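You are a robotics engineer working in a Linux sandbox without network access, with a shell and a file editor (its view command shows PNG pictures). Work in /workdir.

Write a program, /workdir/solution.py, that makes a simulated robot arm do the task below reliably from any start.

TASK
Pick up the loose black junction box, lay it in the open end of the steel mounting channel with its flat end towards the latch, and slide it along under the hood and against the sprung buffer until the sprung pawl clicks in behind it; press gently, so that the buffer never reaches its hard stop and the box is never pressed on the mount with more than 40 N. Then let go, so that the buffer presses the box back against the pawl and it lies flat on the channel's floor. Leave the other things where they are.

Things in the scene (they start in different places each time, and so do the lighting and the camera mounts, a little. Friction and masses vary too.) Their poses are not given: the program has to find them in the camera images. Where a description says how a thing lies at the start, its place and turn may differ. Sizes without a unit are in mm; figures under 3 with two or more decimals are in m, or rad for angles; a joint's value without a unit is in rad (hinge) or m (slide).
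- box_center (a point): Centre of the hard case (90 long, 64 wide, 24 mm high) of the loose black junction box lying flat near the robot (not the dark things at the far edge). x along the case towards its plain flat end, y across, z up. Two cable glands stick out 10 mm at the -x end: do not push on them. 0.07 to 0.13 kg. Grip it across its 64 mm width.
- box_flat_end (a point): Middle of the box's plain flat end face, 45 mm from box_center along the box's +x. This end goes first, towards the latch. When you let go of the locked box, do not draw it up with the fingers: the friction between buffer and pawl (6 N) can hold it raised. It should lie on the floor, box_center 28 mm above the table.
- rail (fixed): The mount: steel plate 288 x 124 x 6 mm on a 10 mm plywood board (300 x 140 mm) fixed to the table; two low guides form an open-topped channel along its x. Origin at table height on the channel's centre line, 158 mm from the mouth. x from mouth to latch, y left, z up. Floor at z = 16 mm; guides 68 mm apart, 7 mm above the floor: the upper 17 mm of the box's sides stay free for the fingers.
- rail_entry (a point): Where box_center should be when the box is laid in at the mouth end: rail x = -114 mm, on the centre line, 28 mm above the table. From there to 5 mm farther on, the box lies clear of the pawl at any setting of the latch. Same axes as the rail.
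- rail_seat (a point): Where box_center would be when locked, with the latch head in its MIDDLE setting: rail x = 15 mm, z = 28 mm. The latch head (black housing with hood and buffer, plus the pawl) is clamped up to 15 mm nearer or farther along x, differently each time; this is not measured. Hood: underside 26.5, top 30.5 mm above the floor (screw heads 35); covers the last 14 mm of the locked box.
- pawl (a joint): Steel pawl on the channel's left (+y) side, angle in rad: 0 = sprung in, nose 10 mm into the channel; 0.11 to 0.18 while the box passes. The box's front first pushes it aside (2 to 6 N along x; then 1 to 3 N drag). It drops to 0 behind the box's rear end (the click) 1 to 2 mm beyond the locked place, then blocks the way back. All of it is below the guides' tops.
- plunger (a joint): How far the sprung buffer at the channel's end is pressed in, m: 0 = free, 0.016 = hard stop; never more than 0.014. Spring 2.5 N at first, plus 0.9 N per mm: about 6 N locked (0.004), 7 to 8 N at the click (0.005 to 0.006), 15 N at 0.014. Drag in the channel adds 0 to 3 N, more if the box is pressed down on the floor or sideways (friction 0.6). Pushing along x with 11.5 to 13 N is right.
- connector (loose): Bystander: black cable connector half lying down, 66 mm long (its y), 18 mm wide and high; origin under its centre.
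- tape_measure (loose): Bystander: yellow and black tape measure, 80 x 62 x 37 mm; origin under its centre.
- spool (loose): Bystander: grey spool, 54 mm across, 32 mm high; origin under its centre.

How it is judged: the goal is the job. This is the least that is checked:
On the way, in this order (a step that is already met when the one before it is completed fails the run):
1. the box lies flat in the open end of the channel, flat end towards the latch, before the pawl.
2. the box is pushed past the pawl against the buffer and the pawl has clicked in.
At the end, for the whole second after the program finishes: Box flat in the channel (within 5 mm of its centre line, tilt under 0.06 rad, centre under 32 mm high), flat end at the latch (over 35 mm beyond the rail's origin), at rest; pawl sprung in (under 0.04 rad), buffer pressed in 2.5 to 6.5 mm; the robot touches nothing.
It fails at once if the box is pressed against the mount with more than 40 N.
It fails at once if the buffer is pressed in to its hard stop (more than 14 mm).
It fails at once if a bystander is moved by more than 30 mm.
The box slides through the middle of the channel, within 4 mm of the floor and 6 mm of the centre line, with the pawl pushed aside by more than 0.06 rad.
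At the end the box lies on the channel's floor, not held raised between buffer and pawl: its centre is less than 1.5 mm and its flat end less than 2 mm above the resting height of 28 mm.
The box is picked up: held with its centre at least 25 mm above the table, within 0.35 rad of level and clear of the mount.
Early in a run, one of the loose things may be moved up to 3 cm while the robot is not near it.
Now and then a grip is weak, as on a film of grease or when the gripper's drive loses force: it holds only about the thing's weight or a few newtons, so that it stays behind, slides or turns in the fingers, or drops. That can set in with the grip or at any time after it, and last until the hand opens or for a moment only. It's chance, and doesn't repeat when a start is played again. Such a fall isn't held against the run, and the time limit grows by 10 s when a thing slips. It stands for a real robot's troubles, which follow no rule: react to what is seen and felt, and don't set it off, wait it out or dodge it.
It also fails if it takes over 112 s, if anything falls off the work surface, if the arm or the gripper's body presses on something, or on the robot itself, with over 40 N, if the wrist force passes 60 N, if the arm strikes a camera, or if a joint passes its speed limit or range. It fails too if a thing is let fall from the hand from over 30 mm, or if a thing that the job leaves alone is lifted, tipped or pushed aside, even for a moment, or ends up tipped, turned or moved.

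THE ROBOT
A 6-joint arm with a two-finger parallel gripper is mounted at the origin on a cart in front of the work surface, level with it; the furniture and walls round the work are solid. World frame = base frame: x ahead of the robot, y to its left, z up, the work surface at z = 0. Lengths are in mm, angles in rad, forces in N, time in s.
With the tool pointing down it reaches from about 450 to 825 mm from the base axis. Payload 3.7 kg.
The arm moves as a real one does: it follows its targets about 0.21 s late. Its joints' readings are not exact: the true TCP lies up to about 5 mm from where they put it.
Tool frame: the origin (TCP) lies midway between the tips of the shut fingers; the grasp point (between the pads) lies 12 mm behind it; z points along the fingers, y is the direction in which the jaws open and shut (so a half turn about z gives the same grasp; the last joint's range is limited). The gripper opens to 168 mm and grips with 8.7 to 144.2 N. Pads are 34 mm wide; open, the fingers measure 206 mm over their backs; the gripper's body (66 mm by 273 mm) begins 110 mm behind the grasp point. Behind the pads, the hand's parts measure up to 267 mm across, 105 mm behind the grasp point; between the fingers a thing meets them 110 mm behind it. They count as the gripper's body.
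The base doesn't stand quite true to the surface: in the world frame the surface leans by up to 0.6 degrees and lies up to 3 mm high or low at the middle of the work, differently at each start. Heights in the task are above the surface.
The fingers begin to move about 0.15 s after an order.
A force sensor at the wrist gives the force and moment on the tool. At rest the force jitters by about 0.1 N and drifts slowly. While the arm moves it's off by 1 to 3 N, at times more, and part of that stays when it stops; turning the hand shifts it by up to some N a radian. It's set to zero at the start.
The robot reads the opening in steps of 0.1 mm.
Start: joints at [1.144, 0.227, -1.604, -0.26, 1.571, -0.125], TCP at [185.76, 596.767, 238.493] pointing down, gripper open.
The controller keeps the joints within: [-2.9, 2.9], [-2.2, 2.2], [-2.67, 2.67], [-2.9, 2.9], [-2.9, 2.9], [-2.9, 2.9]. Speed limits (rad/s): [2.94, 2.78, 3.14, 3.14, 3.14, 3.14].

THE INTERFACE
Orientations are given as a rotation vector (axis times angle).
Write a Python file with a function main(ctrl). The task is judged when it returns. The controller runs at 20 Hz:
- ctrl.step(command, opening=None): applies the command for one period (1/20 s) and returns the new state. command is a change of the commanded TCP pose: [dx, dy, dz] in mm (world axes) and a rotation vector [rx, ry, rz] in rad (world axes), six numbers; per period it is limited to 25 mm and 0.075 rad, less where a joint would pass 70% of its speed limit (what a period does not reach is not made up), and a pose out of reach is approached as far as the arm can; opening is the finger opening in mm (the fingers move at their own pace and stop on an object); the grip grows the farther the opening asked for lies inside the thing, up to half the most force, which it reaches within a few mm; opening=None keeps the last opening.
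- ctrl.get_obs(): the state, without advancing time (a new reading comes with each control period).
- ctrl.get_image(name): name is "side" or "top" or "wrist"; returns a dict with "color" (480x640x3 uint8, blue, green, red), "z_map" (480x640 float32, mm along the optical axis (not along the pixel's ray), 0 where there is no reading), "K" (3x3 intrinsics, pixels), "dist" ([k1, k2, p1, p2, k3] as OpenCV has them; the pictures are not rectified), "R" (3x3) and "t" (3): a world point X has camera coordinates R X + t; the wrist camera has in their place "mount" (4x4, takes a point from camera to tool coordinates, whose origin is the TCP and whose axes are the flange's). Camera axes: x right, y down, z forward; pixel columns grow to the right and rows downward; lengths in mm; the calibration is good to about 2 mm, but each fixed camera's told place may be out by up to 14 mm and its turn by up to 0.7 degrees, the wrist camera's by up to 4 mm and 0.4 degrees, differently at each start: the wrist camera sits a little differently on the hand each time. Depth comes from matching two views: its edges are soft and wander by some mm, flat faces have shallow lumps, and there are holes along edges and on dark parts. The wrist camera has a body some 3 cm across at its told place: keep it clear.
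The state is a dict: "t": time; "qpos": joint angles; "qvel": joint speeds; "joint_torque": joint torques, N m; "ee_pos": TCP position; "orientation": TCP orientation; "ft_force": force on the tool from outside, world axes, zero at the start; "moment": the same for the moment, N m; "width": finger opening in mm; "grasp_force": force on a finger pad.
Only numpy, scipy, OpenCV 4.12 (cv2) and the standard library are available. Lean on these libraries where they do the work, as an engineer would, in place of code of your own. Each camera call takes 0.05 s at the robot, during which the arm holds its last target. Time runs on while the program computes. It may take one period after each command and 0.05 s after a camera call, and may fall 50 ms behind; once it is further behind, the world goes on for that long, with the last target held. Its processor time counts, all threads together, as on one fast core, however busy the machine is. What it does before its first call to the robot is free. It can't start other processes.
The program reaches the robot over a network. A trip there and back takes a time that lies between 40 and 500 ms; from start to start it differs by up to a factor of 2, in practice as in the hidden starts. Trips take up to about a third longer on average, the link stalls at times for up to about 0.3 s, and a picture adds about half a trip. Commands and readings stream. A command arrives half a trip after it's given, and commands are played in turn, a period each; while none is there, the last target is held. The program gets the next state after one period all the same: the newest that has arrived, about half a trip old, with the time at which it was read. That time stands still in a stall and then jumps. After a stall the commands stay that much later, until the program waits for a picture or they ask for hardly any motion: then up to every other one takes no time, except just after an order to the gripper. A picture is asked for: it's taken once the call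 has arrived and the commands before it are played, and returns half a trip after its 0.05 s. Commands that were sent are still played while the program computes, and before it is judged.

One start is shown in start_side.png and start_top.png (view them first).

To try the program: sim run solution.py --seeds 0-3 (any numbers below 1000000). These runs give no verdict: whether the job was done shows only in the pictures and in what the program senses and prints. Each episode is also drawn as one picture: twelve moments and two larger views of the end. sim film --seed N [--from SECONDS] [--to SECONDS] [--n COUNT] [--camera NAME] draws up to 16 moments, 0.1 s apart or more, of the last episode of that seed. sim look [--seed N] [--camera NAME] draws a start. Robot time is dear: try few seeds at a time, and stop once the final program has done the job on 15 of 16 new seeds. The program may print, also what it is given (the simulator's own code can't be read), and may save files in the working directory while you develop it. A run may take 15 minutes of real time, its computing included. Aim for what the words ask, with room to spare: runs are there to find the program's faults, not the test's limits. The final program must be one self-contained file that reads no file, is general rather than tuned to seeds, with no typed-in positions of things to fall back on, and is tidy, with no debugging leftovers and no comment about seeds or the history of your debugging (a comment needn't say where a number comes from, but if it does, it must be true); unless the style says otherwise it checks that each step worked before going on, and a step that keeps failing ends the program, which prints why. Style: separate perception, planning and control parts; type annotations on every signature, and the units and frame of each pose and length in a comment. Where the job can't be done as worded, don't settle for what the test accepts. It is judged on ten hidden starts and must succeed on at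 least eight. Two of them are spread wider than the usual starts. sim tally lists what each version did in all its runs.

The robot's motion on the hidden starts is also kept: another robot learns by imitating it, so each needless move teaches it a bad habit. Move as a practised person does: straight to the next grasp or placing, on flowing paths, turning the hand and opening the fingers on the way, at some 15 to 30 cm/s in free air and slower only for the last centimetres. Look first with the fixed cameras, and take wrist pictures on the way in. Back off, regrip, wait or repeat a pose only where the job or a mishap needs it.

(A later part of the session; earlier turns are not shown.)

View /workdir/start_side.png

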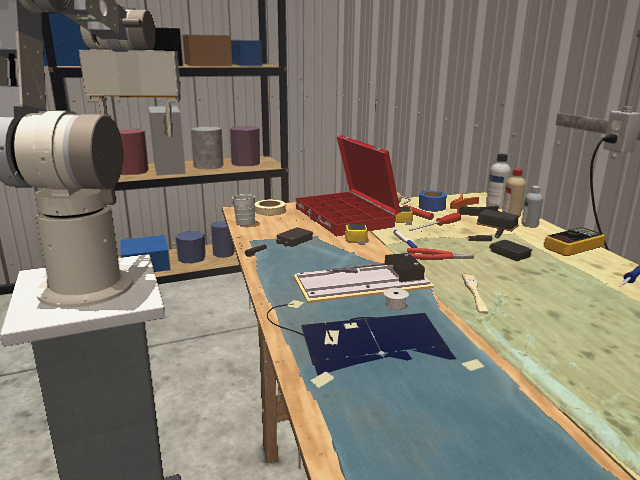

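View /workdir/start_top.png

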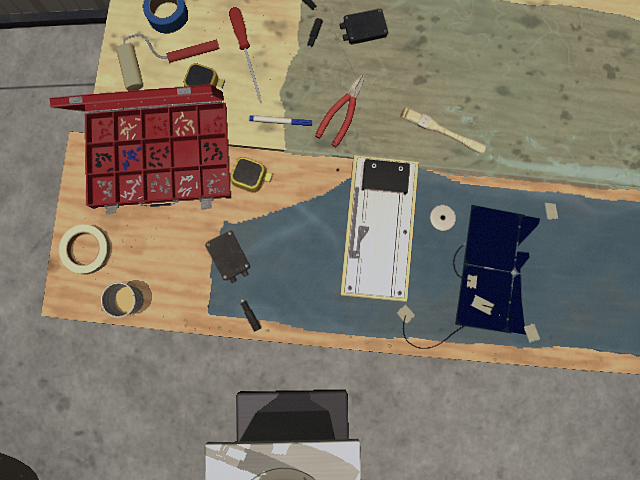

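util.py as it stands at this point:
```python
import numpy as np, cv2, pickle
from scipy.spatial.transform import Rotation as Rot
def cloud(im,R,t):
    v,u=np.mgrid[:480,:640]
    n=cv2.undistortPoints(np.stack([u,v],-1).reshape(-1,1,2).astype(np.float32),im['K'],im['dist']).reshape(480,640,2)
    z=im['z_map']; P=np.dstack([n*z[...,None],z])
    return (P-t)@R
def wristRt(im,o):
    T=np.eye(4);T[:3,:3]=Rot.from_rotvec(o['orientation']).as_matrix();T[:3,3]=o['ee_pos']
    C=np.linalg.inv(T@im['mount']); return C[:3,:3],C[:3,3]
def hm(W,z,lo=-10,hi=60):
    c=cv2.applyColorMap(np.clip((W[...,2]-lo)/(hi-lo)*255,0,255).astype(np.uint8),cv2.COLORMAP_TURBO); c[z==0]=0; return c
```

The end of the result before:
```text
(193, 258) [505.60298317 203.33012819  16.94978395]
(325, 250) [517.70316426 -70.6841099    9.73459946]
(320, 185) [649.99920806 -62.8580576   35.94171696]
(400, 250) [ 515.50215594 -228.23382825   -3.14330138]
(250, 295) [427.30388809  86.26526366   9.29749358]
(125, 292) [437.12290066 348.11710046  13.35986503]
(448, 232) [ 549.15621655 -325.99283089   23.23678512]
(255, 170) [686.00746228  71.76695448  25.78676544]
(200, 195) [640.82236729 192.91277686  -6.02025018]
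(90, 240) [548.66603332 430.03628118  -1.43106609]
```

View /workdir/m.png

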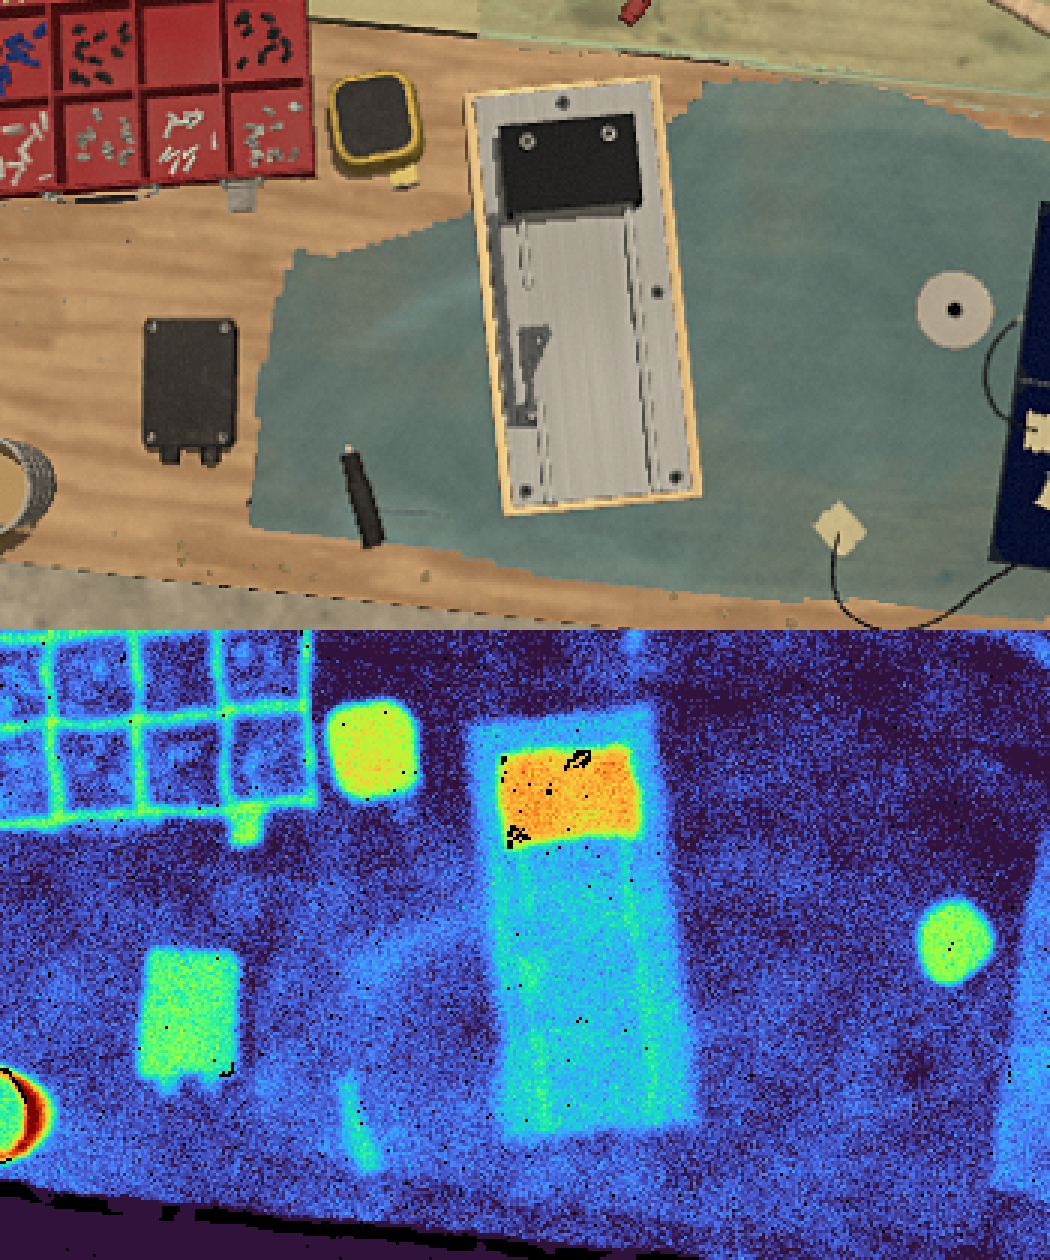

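```bash
cd /workdir; python3 -c "
from util import *
d=pickle.load(open('data/p0_0.pkl','rb'));im=d['top']
def bp(u,v,z):
    n=cv2.undistortPoints(np.array([[[u/3+130-.33,v/3+130-.33]]]),im['K'],im['dist'])[0,0]
    r=im['R'].T@np.r_[n,1];c=-im['R'].T@im['t'];return c+r*(z-c[2])/r[2]
P=np.array([bp(*p,5) for p in [(465,93),(660,75),(702,495),(505,515)]]);print(P,P.mean(0)); a=P[0]+P[1]-P[2]-P[3];print(np.arctan2(a[1],a[0]),np.linalg.norm(a)/2)
P=np.array([bp(*p,18) for p in [(143,318),(236,318),(236,446),(143,446)]]);print(P,P.mean(0))
"
cat > probe1.py <<'E'
import numpy as np, pickle
from scipy.spatial.transform import Rotation as Rot
def main(ctrl):
    o=ctrl.get_obs(); S={'p':o['ee_pos'].copy(),'R':Rot.from_rotvec(o['orientation'])}
    log=[];pics=[]
    def down(y): return Rot.from_euler('z',y)*Rot.from_euler('x',np.pi)
    def step(p,R,op=None):
        o=ctrl.step(np.r_[p-S['p'],(R*S['R'].inv()).as_rotvec()],op);S['p']=p;S['R']=R;log.append((p,op,o));return o
    def go(p,y,T,op=None):
        p=np.array(p,float);p0=S['p'];R0=S['R'];w=(down(y)*R0.inv()).as_rotvec();n=int(T*20)
        for i in range(1,n+1):
            s=i/n;s=s**3*(10-15*s+6*s*s);step(p0+(p-p0)*s,Rot.from_rotvec(w*s)*R0,op)
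    def wait(n,op=None):
        for i in range(n): o=step(S['p'],S['R'],op)
        return o
    def pic(n=8):
        wait(n);im=ctrl.get_image('wrist');o=ctrl.get_obs();pics.append((im,o));print(len(pics)-1,o['t'],o['ee_pos'].round(2),S['p'],o['qpos'].round(3),o['ft_force'].round(1),o['width'])
    go([500,203,150],0,2.5,110);pic()
    go([500,203,70],0,1);pic()
    go([440,-78,130],.1,2.);pic()
    go([440,-78,60],.1,1.);pic()
    go([400,-78,60],.1,1.);pic()
    go([540,-68,90],.1,1.,0);pic(20)
    pickle.dump((log,pics),open('data/p1.pkl','wb'))
E
sim run probe1.py --seeds 1
python3 -c "
from util import *
log,pics=pickle.load(open('data/p1.pkl','rb'))
a=[im['color'] for im,o in pics];b=[hm(cloud(im,*wristRt(im,o)),im['z_map']) for im,o in pics]
cv2.imwrite('m.png',np.vstack([np.hstack(a[:3]),np.hstack(b[:3]),np.hstack(a[3:]),np.hstack(b[3:])]))
for p,op,o in log[:62:2]: print(o['t'],p.round(1),o['ee_pos'].round(1),o['ft_force'].round(1),o['width'])
"
```

View /workdir/m.png

```text
[[ 708.76219197   10.90444027    5.        ]
 [ 719.0562239  -126.81741108    5.        ]
 [ 423.65696752 -149.10137959    5.        ]
 [ 412.49744286  -12.74633703    5.        ]] [565.99320656 -69.44017186   5.        ]
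0.07748111798428309 296.72221701093105
[[552.61589482 236.01106198  18.        ]
 [551.3972229  170.89613257  18.        ]
 [462.95695763 171.28158907  18.        ]
 [463.94227993 236.04495339  18.        ]] [507.72808882 203.55843425  18.        ]
seed 1: ran (14.7 s)
  peaks (forces smoothed over 0.04 s; joint_speed as a share of its limit): {'wrist_N': 1.51, 'joint_speed': 0.25}
  printed:
    0 3.0917 [499.92 203.59 150.7 ] [500. 203. 150.] [ 0.242  0.094 -2.058 -0.583  1.57   0.241] [-1.1  0.3 -0.1] 109.93799999999999
    1 4.8167 [500.35 203.22  71.05] [500. 203.  70.] [ 0.241  0.278 -2.156 -0.864  1.57   0.241] [-0.9  0.2 -0.1] 109.93799999999999
    2 7.5167 [440.05 -77.46 130.36] [440. -78. 130.] [-0.35  -0.15  -2.37  -0.65   1.571 -0.451] [-1.1  0.   0.1] 109.93799999999999
    3 9.2417 [440.37 -77.95  61.04] [440. -78.  60.] [-0.351  0.078 -2.465 -0.975  1.571 -0.451] [-0.8  0.1  0. ] 109.93799999999999
    4 10.95 [400.2  -77.77  60.47] [400. -78.  60.] [-0.385 -0.036 -2.586 -0.98   1.571 -0.485] [-0.6  0.1  0.1] 109.93799999999999
    5 13.325 [540.1  -67.75  90.52] [540. -68.  90.] [-0.269  0.237 -2.122 -0.79   1.571 -0.369] [-0.9  0.1  0.1] 0.438
seed 1 drawn, picture: /workdir/pics/film_2_1.png
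1 run
0.0 [185.7 596.5 238. ] [185.7 596.6 238. ] [0. 0. 0.] 168.046
0.075 [186.3 595.8 237.8] [185.7 596.6 238. ] [ 0.1  0.  -0. ] 168.046
0.175 [188.4 593.2 237.2] [185.7 596.6 238. ] [ 0.  -0.  -0.1] 168.046
0.275 [192.6 587.9 236. ] [185.7 596.6 238. ] [-0.1 -0.  -0.2] 165.418
0.3667 [199.4 579.4 234.1] [185.8 596.5 238.1] [-0.3  0.2  0. ] 153.592
0.4417 [209.1 567.3 231.4] [186.6 595.8 238.1] [-0.5  0.6  0.1] 142.204
0.55 [221.6 551.6 227.9] [189.  592.5 237.2] [-0.1  1.1  0.3] 125.414
0.675 [236.9 532.4 223.6] [194.1 586.2 236. ] [-1.1  1.1 -0.3] 111.54400000000001
0.725 [254.8 510.1 218.6] [197.2 582.4 235. ] [-1.   0.9 -1.3] 110.52199999999999
0.875 [274.8 485.  213. ] [210.8 565.5 231.3] [-1.   0.8  0.1] 110.084
0.9417 [296.5 457.8 207. ] [218.9 555.6 229.3] [-1.2  1.4 -0. ] 109.93799999999999
1.075 [319.4 429.2 200.6] [238.8 531.2 224. ] [-1.9  1.3  0.7] 109.93799999999999
1.1667 [342.8 399.8 194. ] [255.  511.2 219.8] [-2.2 -0.2 -1.5] 109.93799999999999
1.275 [366.3 370.4 187.4] [276.6 484.7 214.1] [-0.3  1.5  1.1] 109.93799999999999
1.3583 [389.2 341.8 181. ] [294.5 462.7 209.3] [0.3 0.4 0.8] 109.93799999999999
1.4667 [410.9 314.6 174.9] [319.1 432.4 202.7] [ 0.   1.4 -1.2] 109.93799999999999
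1.575 [430.9 289.5 169.3] [344.3 401.1 195.8] [-0.9  1.4 -1.4] 109.93799999999999
1.6667 [448.7 267.2 164.3] [365.6 374.5 190. ] [-2.4  1.5 -0.1] 109.93799999999999
1.7583 [464.1 248.  160.1] [386.4 348.4 184.2] [-1.5 -0.5 -0.3] 109.93799999999999
1.875 [476.6 232.3 156.5] [411.6 316.8 177.8] [-0.2  0.6  2. ] 109.93799999999999
1.975 [486.3 220.2 153.8] [431.2 291.8 172.2] [-0.4  0.1  0.3] 109.93799999999999
2.0417 [493.1 211.7 151.9] [443.  276.5 168.7] [-0.8 -0.3  0.2] 109.93799999999999
2.175 [497.3 206.4 150.8] [462.5 249.7 161.4] [ 1.2  0.7 -0.9] 109.93799999999999
2.275 [499.4 203.8 150.2] [474.6 233.8 157.6] [ 1.  -0.3  0.6] 109.93799999999999
2.375 [500. 203. 150.] [484.3 221.6 154.9] [-0.3 -0.5  0.5] 109.93799999999999
2.475 [500. 203. 150.] [491.3 213.4 153. ] [-0.3 -0.8 -0.4] 109.93799999999999
2.575 [500. 203. 150.] [495.6 208.3 151.6] [-0.3  0.1 -0.4] 109.93799999999999
2.675 [500. 203. 150.] [498.  205.7 151. ] [-0.4 -0.3  0.2] 109.93799999999999
2.7583 [500. 203. 150.] [498.9 204.7 150.9] [-1.  -0.1  0.3] 109.93799999999999
3.15 [500.  203.  149.9] [500.  203.5 150.6] [-0.9  0.2  0.1] 109.93799999999999
3.2333 [500.  203.  147.9] [500.  203.4 150.6] [-0.9  0.2 -0.1] 109.93799999999999
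```

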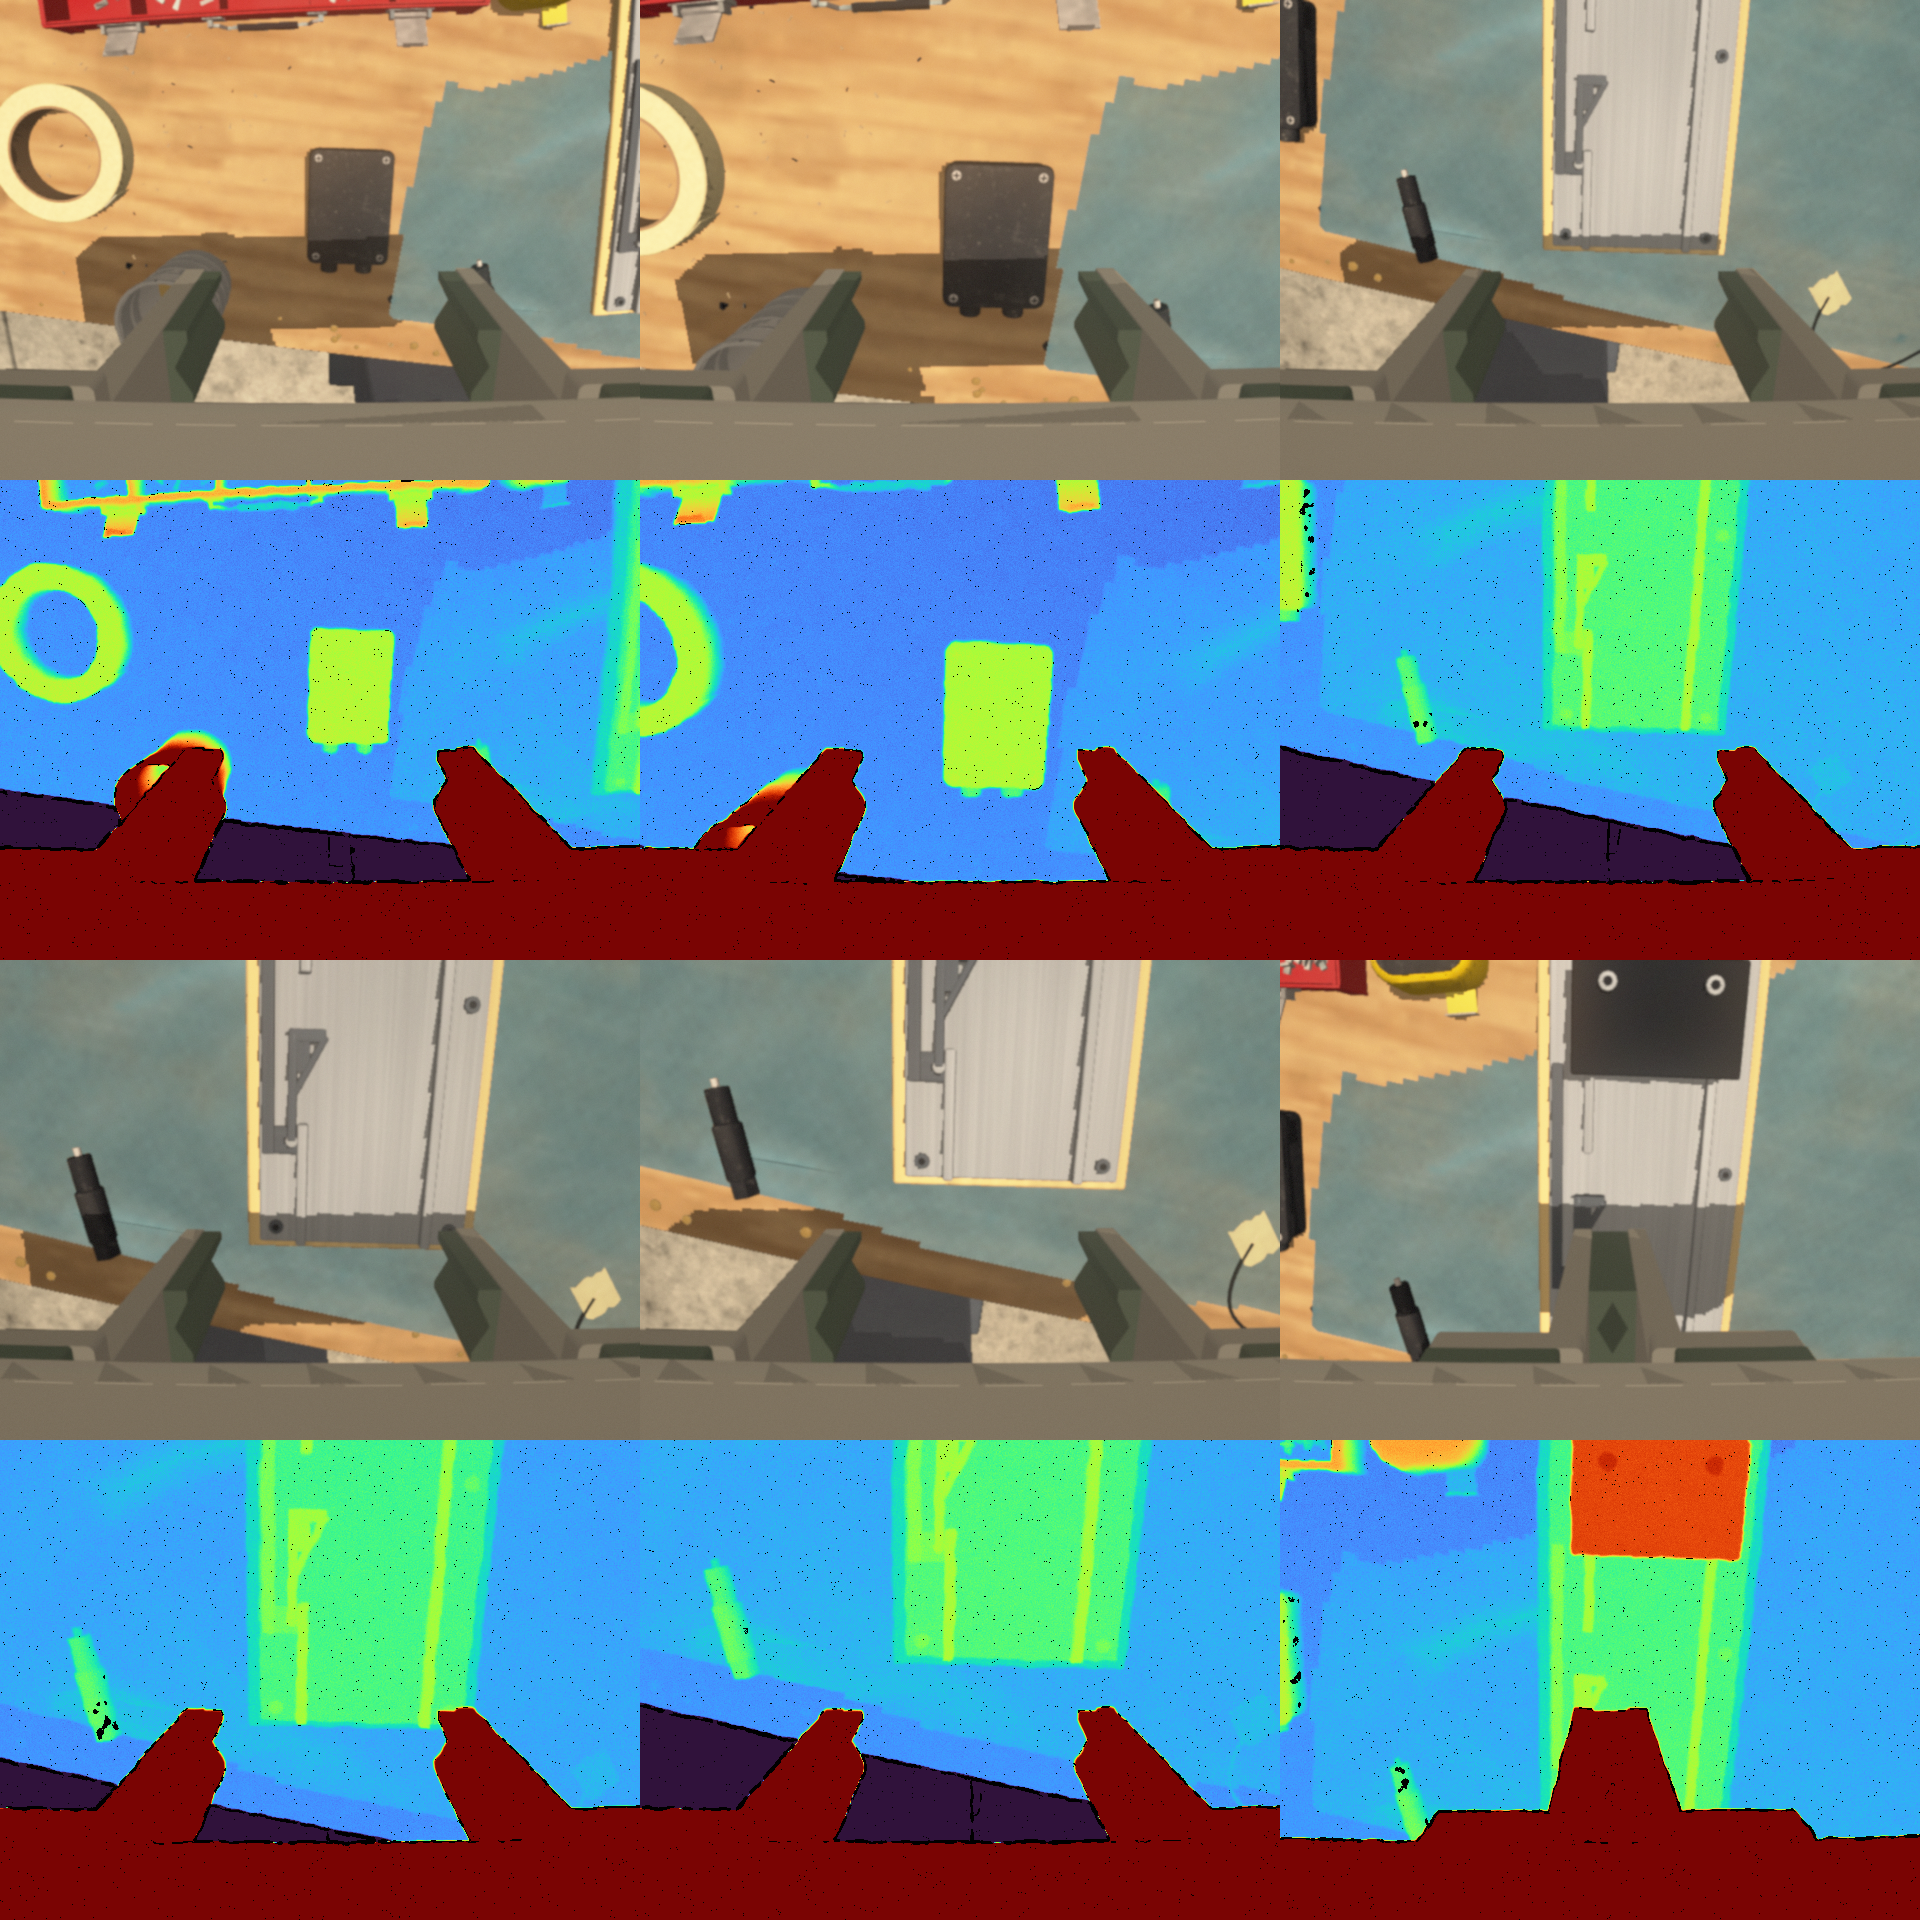

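```bash
cd /workdir; cat > a1.py <<'E'
from util import *
log,pics=pickle.load(open('data/p1.pkl','rb'))
np.set_printoptions(precision=2,suppress=True,linewidth=200)
def plane(P):
    A=np.c_[P[:,:2]-P[:,:2].mean(0),np.ones(len(P))];k=np.ones(len(P),bool)
    for i in range(4):
        c=np.linalg.lstsq(A[k],P[k,2],rcond=None)[0];r=P[:,2]-A@c;k=abs(r)<2.5*r[k].std()
    return c*[1000,1000,1],r[k].std()
for i in (0,1):
    im,o=pics[i];W=cloud(im,*wristRt(im,o));P=W[im['z_map']>0]
    b=P[(abs(P[:,0]-505)<70)&(abs(P[:,1]-203)<60)]
    t=b[(b[:,2]>22)&(b[:,2]<40)];print('box',plane(t),t.mean(0),np.percentile(t,[.5,99.5],axis=0).ravel())
    b=P[(abs(P[:,0]-540)<100)&(abs(P[:,1]-240)<70)&(P[:,2]<8)&(P[:,2]>-8)];print('table',plane(b))
    b=P[(np.hypot(P[:,0]-430,P[:,1]-350)<50)&(P[:,2]<130)];print('cup',np.percentile(b[:,2],[90,99]) if len(b) else 0)
yaw=.0775;c=np.array([566,-69.4]);Rz=np.array([[np.cos(yaw),-np.sin(yaw)],[np.sin(yaw),np.cos(yaw)]])
out=[]
for i in (2,3,4,5):
    im,o=pics[i];W=cloud(im,*wristRt(im,o));k=im['z_map']>0;P=W[k];C=im['color'][k]
    Q=np.c_[(P[:,:2]-c)@Rz,P[:,2]]
    f=Q[(abs(Q[:,1])<20)&(Q[:,0]>-135)&(Q[:,0]<20)&(Q[:,2]<30)];print('floor',plane(f))
    s=Q[(Q[:,0]>-135)&(Q[:,0]<-110)&(Q[:,2]<40)] if i<5 else Q[(Q[:,0]>10)&(Q[:,0]<35)&(Q[:,2]<40)]
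    print([(y,round(float(np.median(s[abs(s[:,1]-y)<.6,2])),1)) for y in list(range(-78,-26))+list(range(26,78)) if (abs(s[:,1]-y)<.6).any()])
    from scipy.interpolate import griddata
    gx,gy=np.meshgrid(np.arange(160,-170,-1/3),np.arange(85,-85,-1/3),indexing='ij')
    k=(Q[:,2]<58)&(abs(Q[:,1])<90)
    idx=griddata(Q[k,:2],np.arange(k.sum()),(gx,gy),'nearest')
    if i in(3,5): out+= [C[k][idx],hm(Q[k][idx],np.ones(idx.shape),5,35)]
cv2.imwrite('m.png',np.hstack(out))
# fingers
for i in (0,5):
    im,o=pics[i];C=np.linalg.inv(im['mount']);W=cloud(im,C[:3,:3],C[:3,3]);P=W[im['z_map']>0];P=P[P[:,2]<8]
    for z in range(0,-125,-8):
        s=P[abs(P[:,2]-z)<1.5]
        print(z,[np.percentile(q[:,:2],[2,50,98],axis=0).T.ravel() for q in (s[s[:,1]<0],s[s[:,1]>0]) if len(q)])
E
python3 a1.py
```

View /workdir/m.png

```text
box (array([-6.82,  4.48, 26.93]), np.float64(0.7212777173016539)) [518.59 189.14  26.84] [472.69 158.23  22.46 560.87 219.89  28.88]
table (array([-6.98,  3.77,  2.53]), np.float64(0.7395847145158099))
cup [80.01 87.44]
box (array([-8.15,  3.94, 26.46]), np.float64(0.6433086127637337)) [519.35 189.33  26.4 ] [472.68 158.48  22.98 561.59 219.83  28.33]
table (array([-7.92,  3.77,  1.98]), np.float64(0.6725394129287843))
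cup [64.56 87.06]
floor (array([-5.  ,  4.65, 18.95]), np.float64(0.7353807832371339))
[(-78, 17.8), (-77, 19.2), (-76, 19.4), (-75, 19.3), (-74, 19.4), (-73, 19.4), (-72, 19.6), (-71, 20.0), (-70, 19.8), (-69, 19.9), (-68, 19.9), (-67, 19.7), (-66, 19.4), (-65, 19.7), (-64, 19.5), (-63, 19.3), (-62, 19.2), (-61, 19.0), (-60, 19.2), (-59, 19.6), (-58, 20.6), (-57, 22.6), (-56, 24.6), (-55, 26.0), (-54, 26.2), (-53, 26.3), (-52, 26.0), (-51, 25.0), (-50, 20.9), (-49, 19.3), (-48, 19.3), (-47, 19.3), (-46, 19.2), (-45, 19.3), (-44, 19.4), (-43, 19.4), (-42, 19.5), (-41, 19.4), (-40, 19.6), (-39, 19.5), (-38, 19.5), (-37, 19.3), (-36, 19.4), (-35, 19.3), (-34, 19.3), (-33, 19.2), (-32, 19.1), (-31, 19.1), (-30, 19.1), (-29, 19.2), (-28, 19.0), (-27, 19.4), (26, 19.3), (27, 19.3), (28, 19.2), (29, 19.1), (30, 19.3), (31, 20.0), (32, 20.0), (33, 19.8), (34, 20.2), (35, 19.6), (36, 19.3), (37, 20.3), (38, 19.7), (39, 19.4), (40, 19.9), (41, 19.2), (42, 18.9), (43, 19.5), (44, 18.7), (45, 17.3), (46, 15.1), (47, 13.6), (48, 13.4), (49, 13.4), (50, 13.2), (51, 13.2), (52, 12.6), (53, 11.5), (54, 9.2), (55, 7.5), (56, 7.5), (57, 7.5), (58, 7.4), (59, 7.4), (60, 7.3), (61, 7.5), (62, 7.5), (63, 7.7), (64, 7.7), (65, 7.8), (66, 7.5), (67, 7.3), (68, 7.4), (69, 7.5), (70, 7.5), (71, 7.7), (72, 7.4), (73, 7.3), (74, 7.6), (75, 7.5), (76, 7.4), (77, 7.3)]
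floor (array([-6.64,  4.12, 18.02]), np.float64(0.6681361442349978))
[(-78, 17.3), (-77, 18.3), (-76, 18.3), (-75, 18.4), (-74, 18.4), (-73, 18.2), (-72, 18.5), (-71, 18.8), (-70, 18.6), (-69, 18.5), (-68, 18.8), (-67, 18.5), (-66, 18.4), (-65, 18.4), (-64, 18.5), (-63, 18.6), (-62, 18.5), (-61, 18.5), (-60, 18.7), (-59, 19.6), (-58, 21.2), (-57, 23.1), (-56, 24.4), (-55, 25.3), (-54, 25.3), (-53, 25.4), (-52, 25.2), (-51, 22.8), (-50, 19.0), (-49, 18.3), (-48, 18.3), (-47, 18.3), (-46, 18.1), (-45, 18.1), (-44, 18.3), (-43, 18.3), (-42, 18.4), (-41, 18.4), (-40, 18.3), (-39, 18.5), (-38, 18.4), (-37, 18.4), (-36, 18.3), (-35, 18.2), (-34, 18.3), (-33, 18.5), (-32, 18.6), (-31, 18.1), (-30, 18.4), (-29, 18.5), (-28, 18.5), (-27, 18.4), (26, 18.4), (27, 18.6), (28, 18.5), (29, 18.5), (30, 18.6), (31, 18.7), (32, 18.7), (33, 18.9), (34, 18.9), (35, 19.0), (36, 19.2), (37, 18.9), (38, 18.8), (39, 18.8), (40, 18.6), (41, 18.6), (42, 18.6), (43, 18.5), (44, 18.1), (45, 16.3), (46, 13.6), (47, 12.7), (48, 12.5), (49, 12.5), (50, 12.5), (51, 12.3), (52, 11.9), (53, 10.1), (54, 8.0), (55, 7.1), (56, 6.7), (57, 6.6), (58, 6.6), (59, 6.7), (60, 6.8), (61, 6.8), (62, 6.8), (63, 6.9), (64, 6.8), (65, 6.7), (66, 6.9), (67, 6.6), (68, 6.8), (69, 6.6), (70, 6.7), (71, 6.7), (72, 6.5), (73, 6.6), (74, 6.6), (75, 6.6), (76, 6.5), (77, 6.4)]
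Traceback (most recent call last):
  File "/workdir/a1.py", line 27, in <module>
    if i in(3,5): out+= [C[k][idx],hm(Q[k][idx],np.ones(idx.shape),5,35)]
                         ~~~~^^^^^
IndexError: arrays used as indices must be of integer (or boolean) type
```

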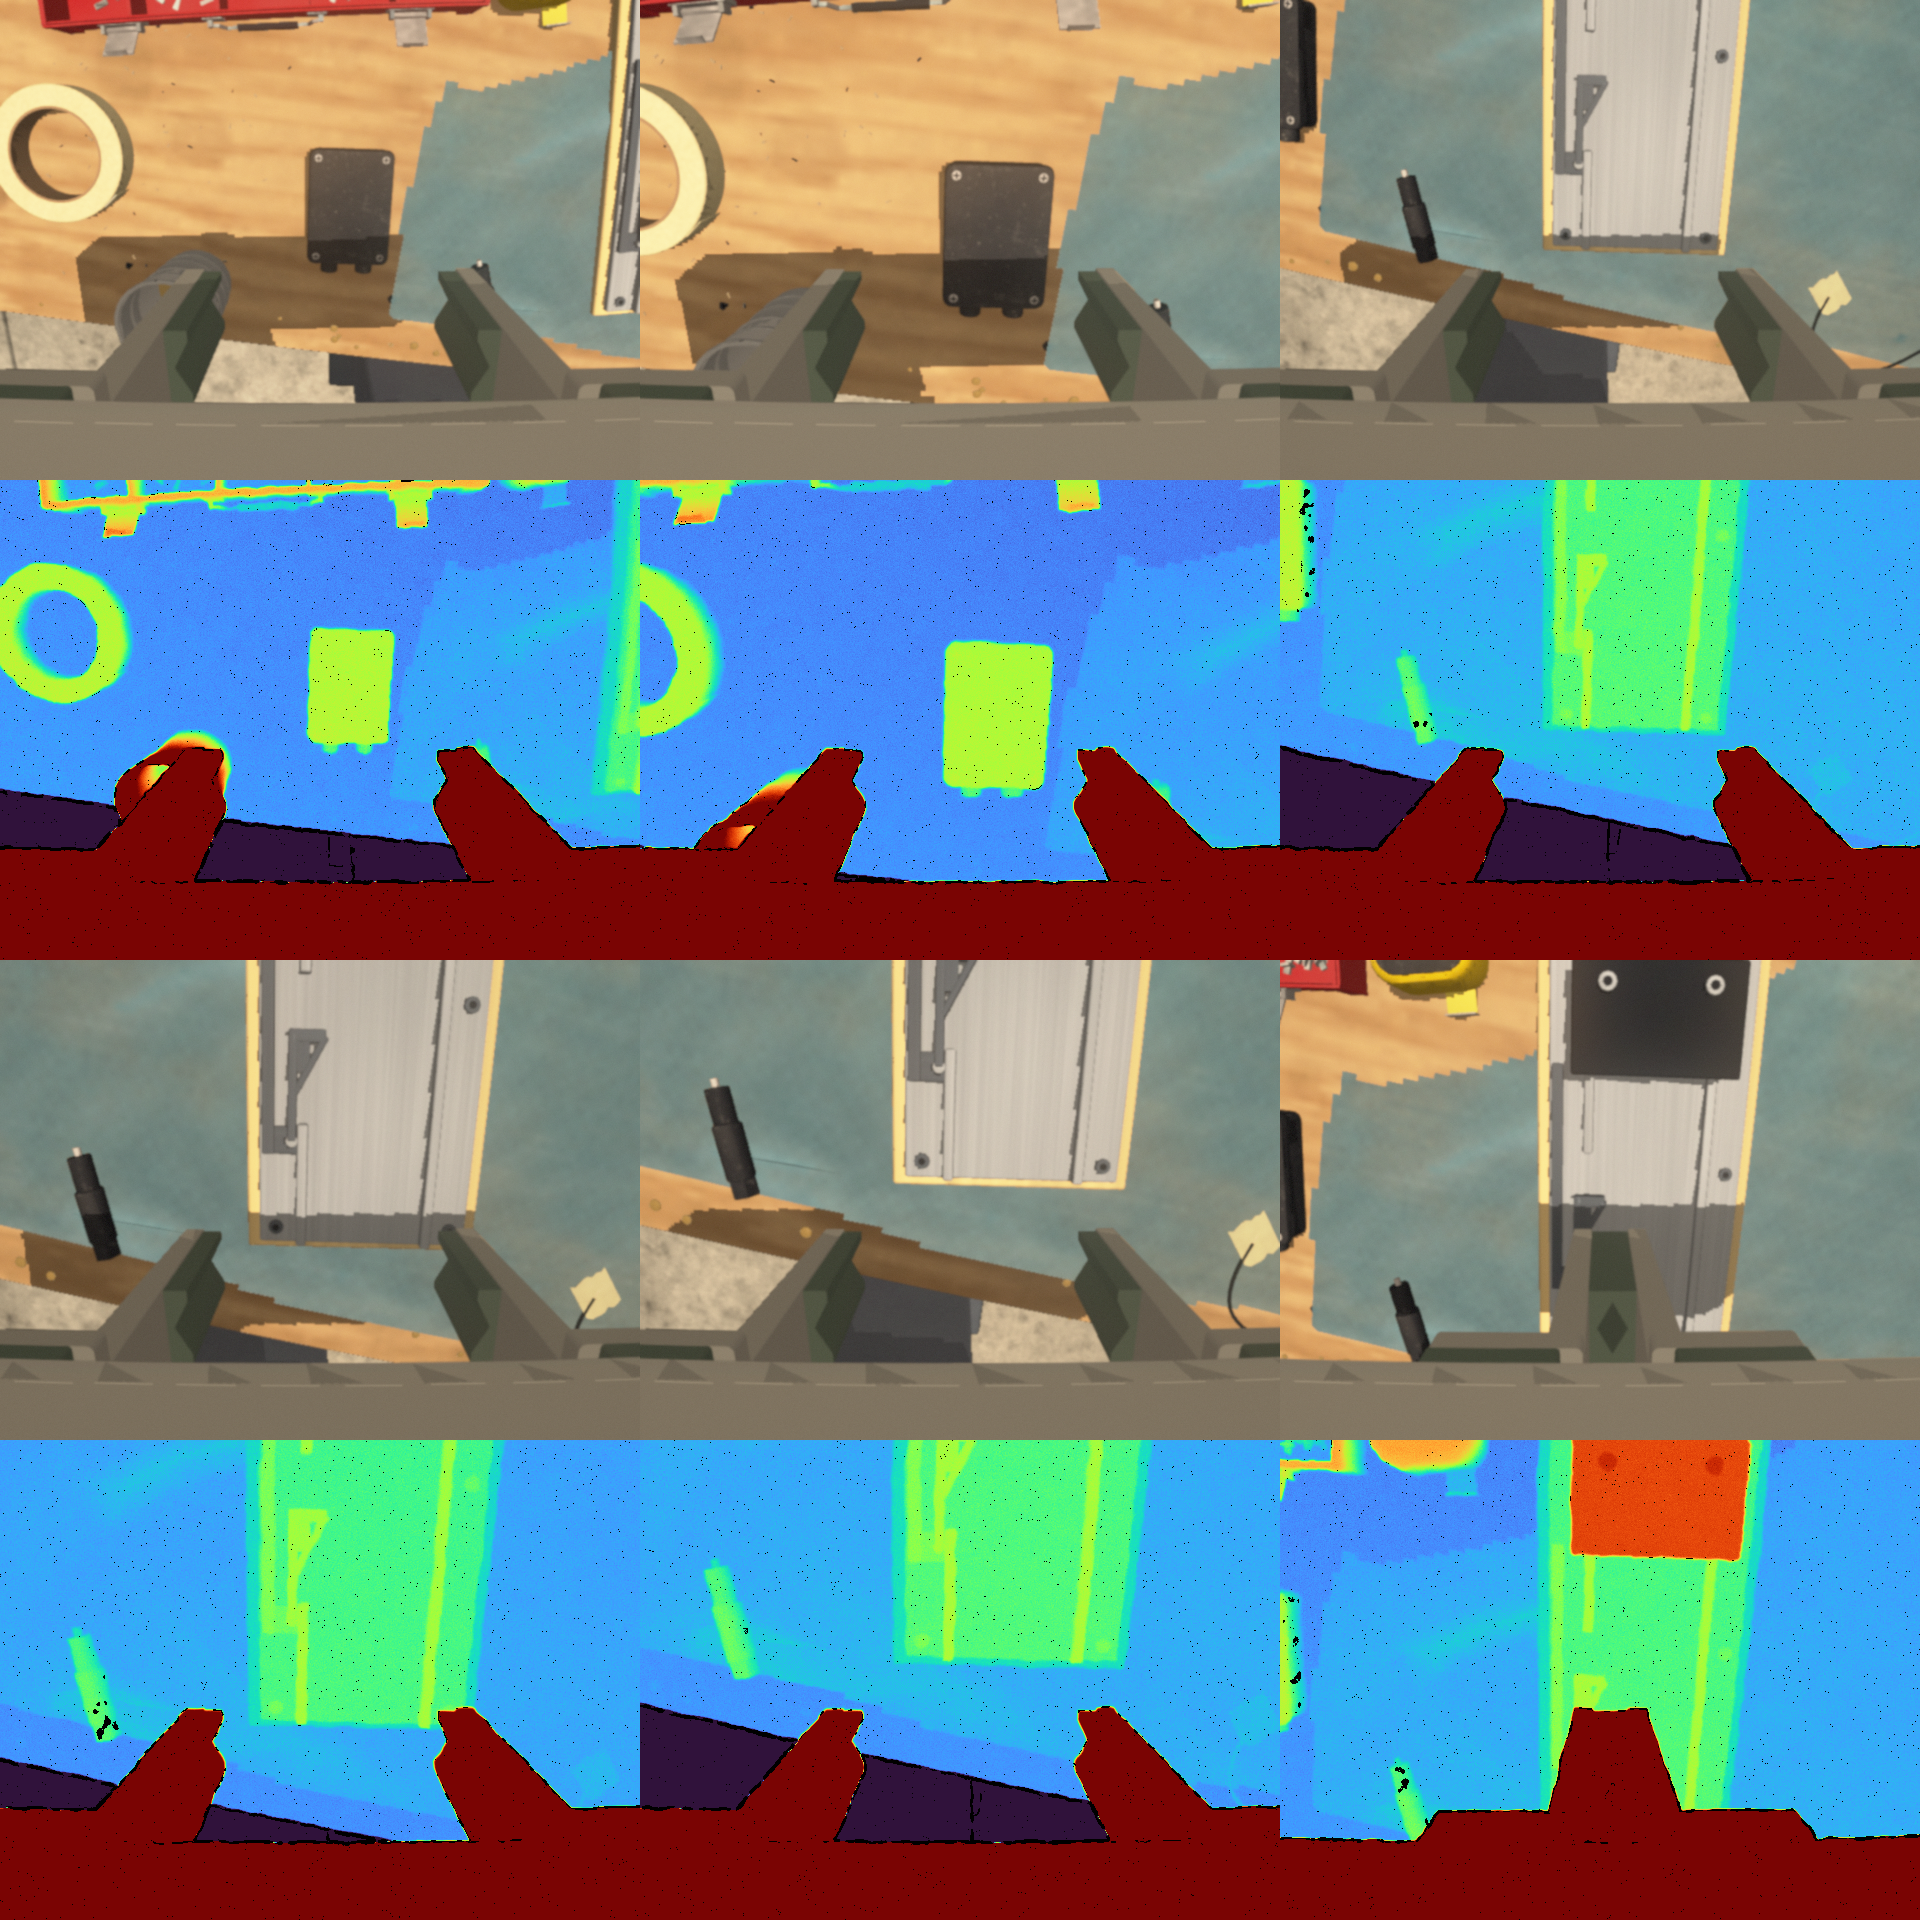

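```bash
cd /workdir; sed -i "s/'nearest')/'nearest').astype(int)/; s/c=np.array(\[566,-69.4\])/c=np.array([578,-85.0])/; s/^    print(\[(y,round/    if i==3: print([(y,round/" a1.py; python3 a1.py
```

View /workdir/m.png

```text
box (array([-6.82,  4.48, 26.93]), np.float64(0.7212777173016539)) [518.59 189.14  26.84] [472.69 158.23  22.46 560.87 219.89  28.88]
table (array([-6.98,  3.77,  2.53]), np.float64(0.7395847145158099))
cup [80.01 87.44]
box (array([-8.15,  3.94, 26.46]), np.float64(0.6433086127637337)) [519.35 189.33  26.4 ] [472.68 158.48  22.98 561.59 219.83  28.33]
table (array([-7.92,  3.77,  1.98]), np.float64(0.6725394129287843))
cup [64.56 87.06]
floor (array([-5.23,  1.76, 18.84]), np.float64(0.7077569133280565))
floor (array([-6.63,  2.65, 17.91]), np.float64(0.6535346329791046))
[(-78, 5.7), (-77, 5.7), (-76, 5.8), (-75, 5.7), (-74, 5.7), (-73, 6.4), (-72, 7.4), (-71, 9.4), (-70, 10.7), (-69, 11.7), (-68, 12.0), (-67, 12.1), (-66, 12.2), (-65, 12.7), (-64, 13.1), (-63, 14.8), (-62, 16.6), (-61, 17.5), (-60, 18.2), (-59, 18.2), (-58, 18.3), (-57, 18.1), (-56, 18.3), (-55, 18.5), (-54, 18.5), (-53, 18.4), (-52, 18.3), (-51, 18.3), (-50, 18.2), (-49, 18.3), (-48, 18.4), (-47, 18.5), (-46, 18.3), (-45, 18.1), (-44, 18.4), (-43, 19.0), (-42, 20.4), (-41, 22.7), (-40, 24.2), (-39, 25.2), (-38, 25.3), (-37, 25.3), (-36, 25.4), (-35, 24.1), (-34, 20.1), (-33, 18.4), (-32, 18.3), (-31, 18.3), (-30, 18.2), (-29, 18.2), (-28, 18.2), (-27, 18.4), (26, 18.4), (27, 18.4), (28, 18.6), (29, 18.3), (30, 18.4), (31, 18.5), (32, 18.7), (33, 19.8), (34, 24.1), (35, 25.4), (36, 25.5), (37, 25.6), (38, 25.2), (39, 23.5), (40, 20.1), (41, 18.6), (42, 18.5), (43, 18.4), (44, 18.4), (45, 18.4), (46, 18.5), (47, 18.5), (48, 18.4), (49, 18.5), (50, 18.5), (51, 18.5), (52, 18.5), (53, 18.6), (54, 18.5), (55, 18.6), (56, 18.5), (57, 18.6), (58, 18.6), (59, 18.5), (60, 18.4), (61, 17.7), (62, 14.9), (63, 13.1), (64, 12.7), (65, 12.5), (66, 12.7), (67, 12.5), (68, 12.3), (69,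 10.7), (70, 8.8), (71, 7.2), (72, 6.4), (73, 6.4), (74, 6.3), (75, 6.3), (76, 6.4), (77, 6.3)]
floor (array([-5.38,  1.66, 18.63]), np.float64(0.6504249578371225))
floor (array([-7.56,  0.95, 18.54]), np.float64(0.6548234130396982))
0 [array([-18.97,  11.86,  14.27, -77.68, -61.98, -58.03]), array([-18.54,  11.69,  14.16,  53.24,  56.35,  71.49])]
-8 [array([-23.43,  12.99,  15.04, -75.23, -61.43, -57.06]), array([-36.99,  12.88,  14.98,  51.94,  56.67,  69.19])]
-16 [array([-21.83,   1.91,  14.64, -77.72, -61.33, -57.  ]), array([-16.89,  10.36,  15.  ,  52.22,  56.23,  73.71])]
-24 [array([-17.11,  11.73,  14.86, -76.02, -61.42, -57.24]), array([-25.06,  11.27,  15.3 ,  51.91,  56.77,  72.15])]
-32 [array([-20.3 ,  12.33,  14.93, -80.94, -61.63, -57.31]), array([-20.43,   8.31,  15.29,  52.06,  56.3 ,  74.53])]
-40 [array([-15.84,  12.4 ,  14.73, -76.67, -61.27, -57.18]), array([-21.25,  11.24,  15.32,  51.93,  56.6 ,  70.15])]
-48 [array([-15.2 ,  12.73,  14.65, -75.08, -61.15, -57.25]), array([-17.67,  12.58,  15.69,  52.2 ,  56.18,  70.42])]
-56 [array([-14.93,  11.31,  15.08, -76.43, -61.82, -57.17]), array([-16.09,  10.26,  15.95,  52.23,  56.93,  72.06])]
-64 [array([-16.22,   2.44,  14.76, -73.72, -63.29, -57.55]), array([-15.98,   2.87,  15.41,  52.69,  58.32,  68.22])]
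-72 [array([-11.51,   7.69,  15.03, -88.53, -66.45, -65.1 ]), array([-11.44,   8.79,  15.4 ,  53.26,  61.46,  73.12])]
-80 [array([ -4.84,  11.23,  15.15, -84.71, -66.58, -65.68]), array([-4.87, 11.13, 15.39, 60.72, 61.64, 72.04])]
-88 [array([  0.06,  14.32,  15.59, -77.76, -67.19, -58.25]), array([ 0.78, 13.52, 15.63, 60.1 , 61.84, 73.28])]
-96 [array([  5.53,  14.33,  16.81, -74.55, -66.81, -53.4 ]), array([ 6.23, 14.78, 16.36, 58.17, 62.09, 69.56])]
-104 [array([ 11.23,  14.72,  22.12, -94.35, -67.24, -29.73]), array([11.38, 14.72, 22.35, 47.84, 62.25, 84.59])]
-112 [array([ 17.32,  25.17,  25.97, -94.52, -76.15, -50.51]), array([17.63, 25.52, 26.47, 45.45, 66.69, 80.45])]
-120 [array([ 22.76,  25.33,  26.11, -89.31, -78.97, -35.89]), array([22.75, 25.44, 26.45,  9.11, 69.08, 75.59])]
0 [array([ -63.97,   12.59,   14.34, -136.46,  -13.36,   -0.52]), array([-40.2 ,  13.31,  14.27,   0.51,  11.61,  48.56])]
-8 [array([  1.31,  13.81,  15.25, -23.63,  -9.71,  -0.44]), array([-39.58,  14.08,  15.35,   0.29,   7.84,  47.69])]
-16 [array([  8.41,  14.02,  15.35, -21.27,  -9.58,  -0.53]), array([-4.81, 14.25, 15.6 ,  0.51,  8.5 , 22.23])]
-24 [array([  7.82,  14.24,  15.78, -22.31, -10.6 ,  -0.82]), array([ 5.25, 14.66, 15.53,  0.1 ,  7.87, 19.05])]
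-32 [array([-13.11,  14.08,  15.31, -21.7 ,  -9.58,  -0.45]), array([13.55, 14.56, 15.37,  0.63,  7.77, 15.59])]
-40 [array([-13.34,  14.03,  15.38, -24.2 ,  -7.56,  -0.37]), array([ 2.67, 14.41, 15.31,  0.2 ,  7.77, 20.49])]
-48 [array([-13.17,  13.95,  15.51, -27.43,  -7.93,  -0.37]), array([-8.49, 14.55, 15.49,  0.13,  7.16, 16.92])]
-56 [array([-13.07,  13.93,  15.37, -22.08,  -7.86,  -0.21]), array([-8.54, 14.38, 15.52,  0.22,  5.69, 16.44])]
-64 [array([-16.03,   3.15,  14.91, -18.66,  -7.45,  -0.31]), array([-16.1 ,   2.78,  15.14,   0.29,   3.8 ,  15.22])]
-72 [array([-10.12,  14.59,  15.26, -31.29, -15.22, -10.85]), array([-10.21,  14.51,  15.56,   6.02,   9.65,  19.16])]
-80 [array([ -4.29,  14.69,  15.36, -23.52, -16.42, -10.69]), array([-2.4 , 14.93, 15.52,  6.12, 10.54, 18.29])]
-88 [array([  3.69,  14.49,  15.26, -46.18, -17.3 , -11.26]), array([ 0.87, 15.  , 15.9 ,  6.14, 11.  , 43.45])]
-96 [array([   4.75,   15.63,   17.68, -106.86,  -15.72,   -6.75]), array([ 6.25, 14.85, 17.87,  6.41,  7.21, 53.65])]
-104 [array([ 10.61,  20.96,  22.42, -97.82, -19.81,  -1.65]), array([11.57, 16.93, 22.93,  4.52,  7.61, 67.5 ])]
-112 [array([ 18.64,  25.45,  26.16, -54.15, -30.66, -11.64]), array([18.46, 25.59, 26.36,  6.67, 25.84, 49.01])]
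-120 [array([ 23.22,  25.38,  26.24, -51.41, -34.09, -16.5 ]), array([23.42, 25.59, 26.4 ,  8.39, 29.2 , 46.26])]
```

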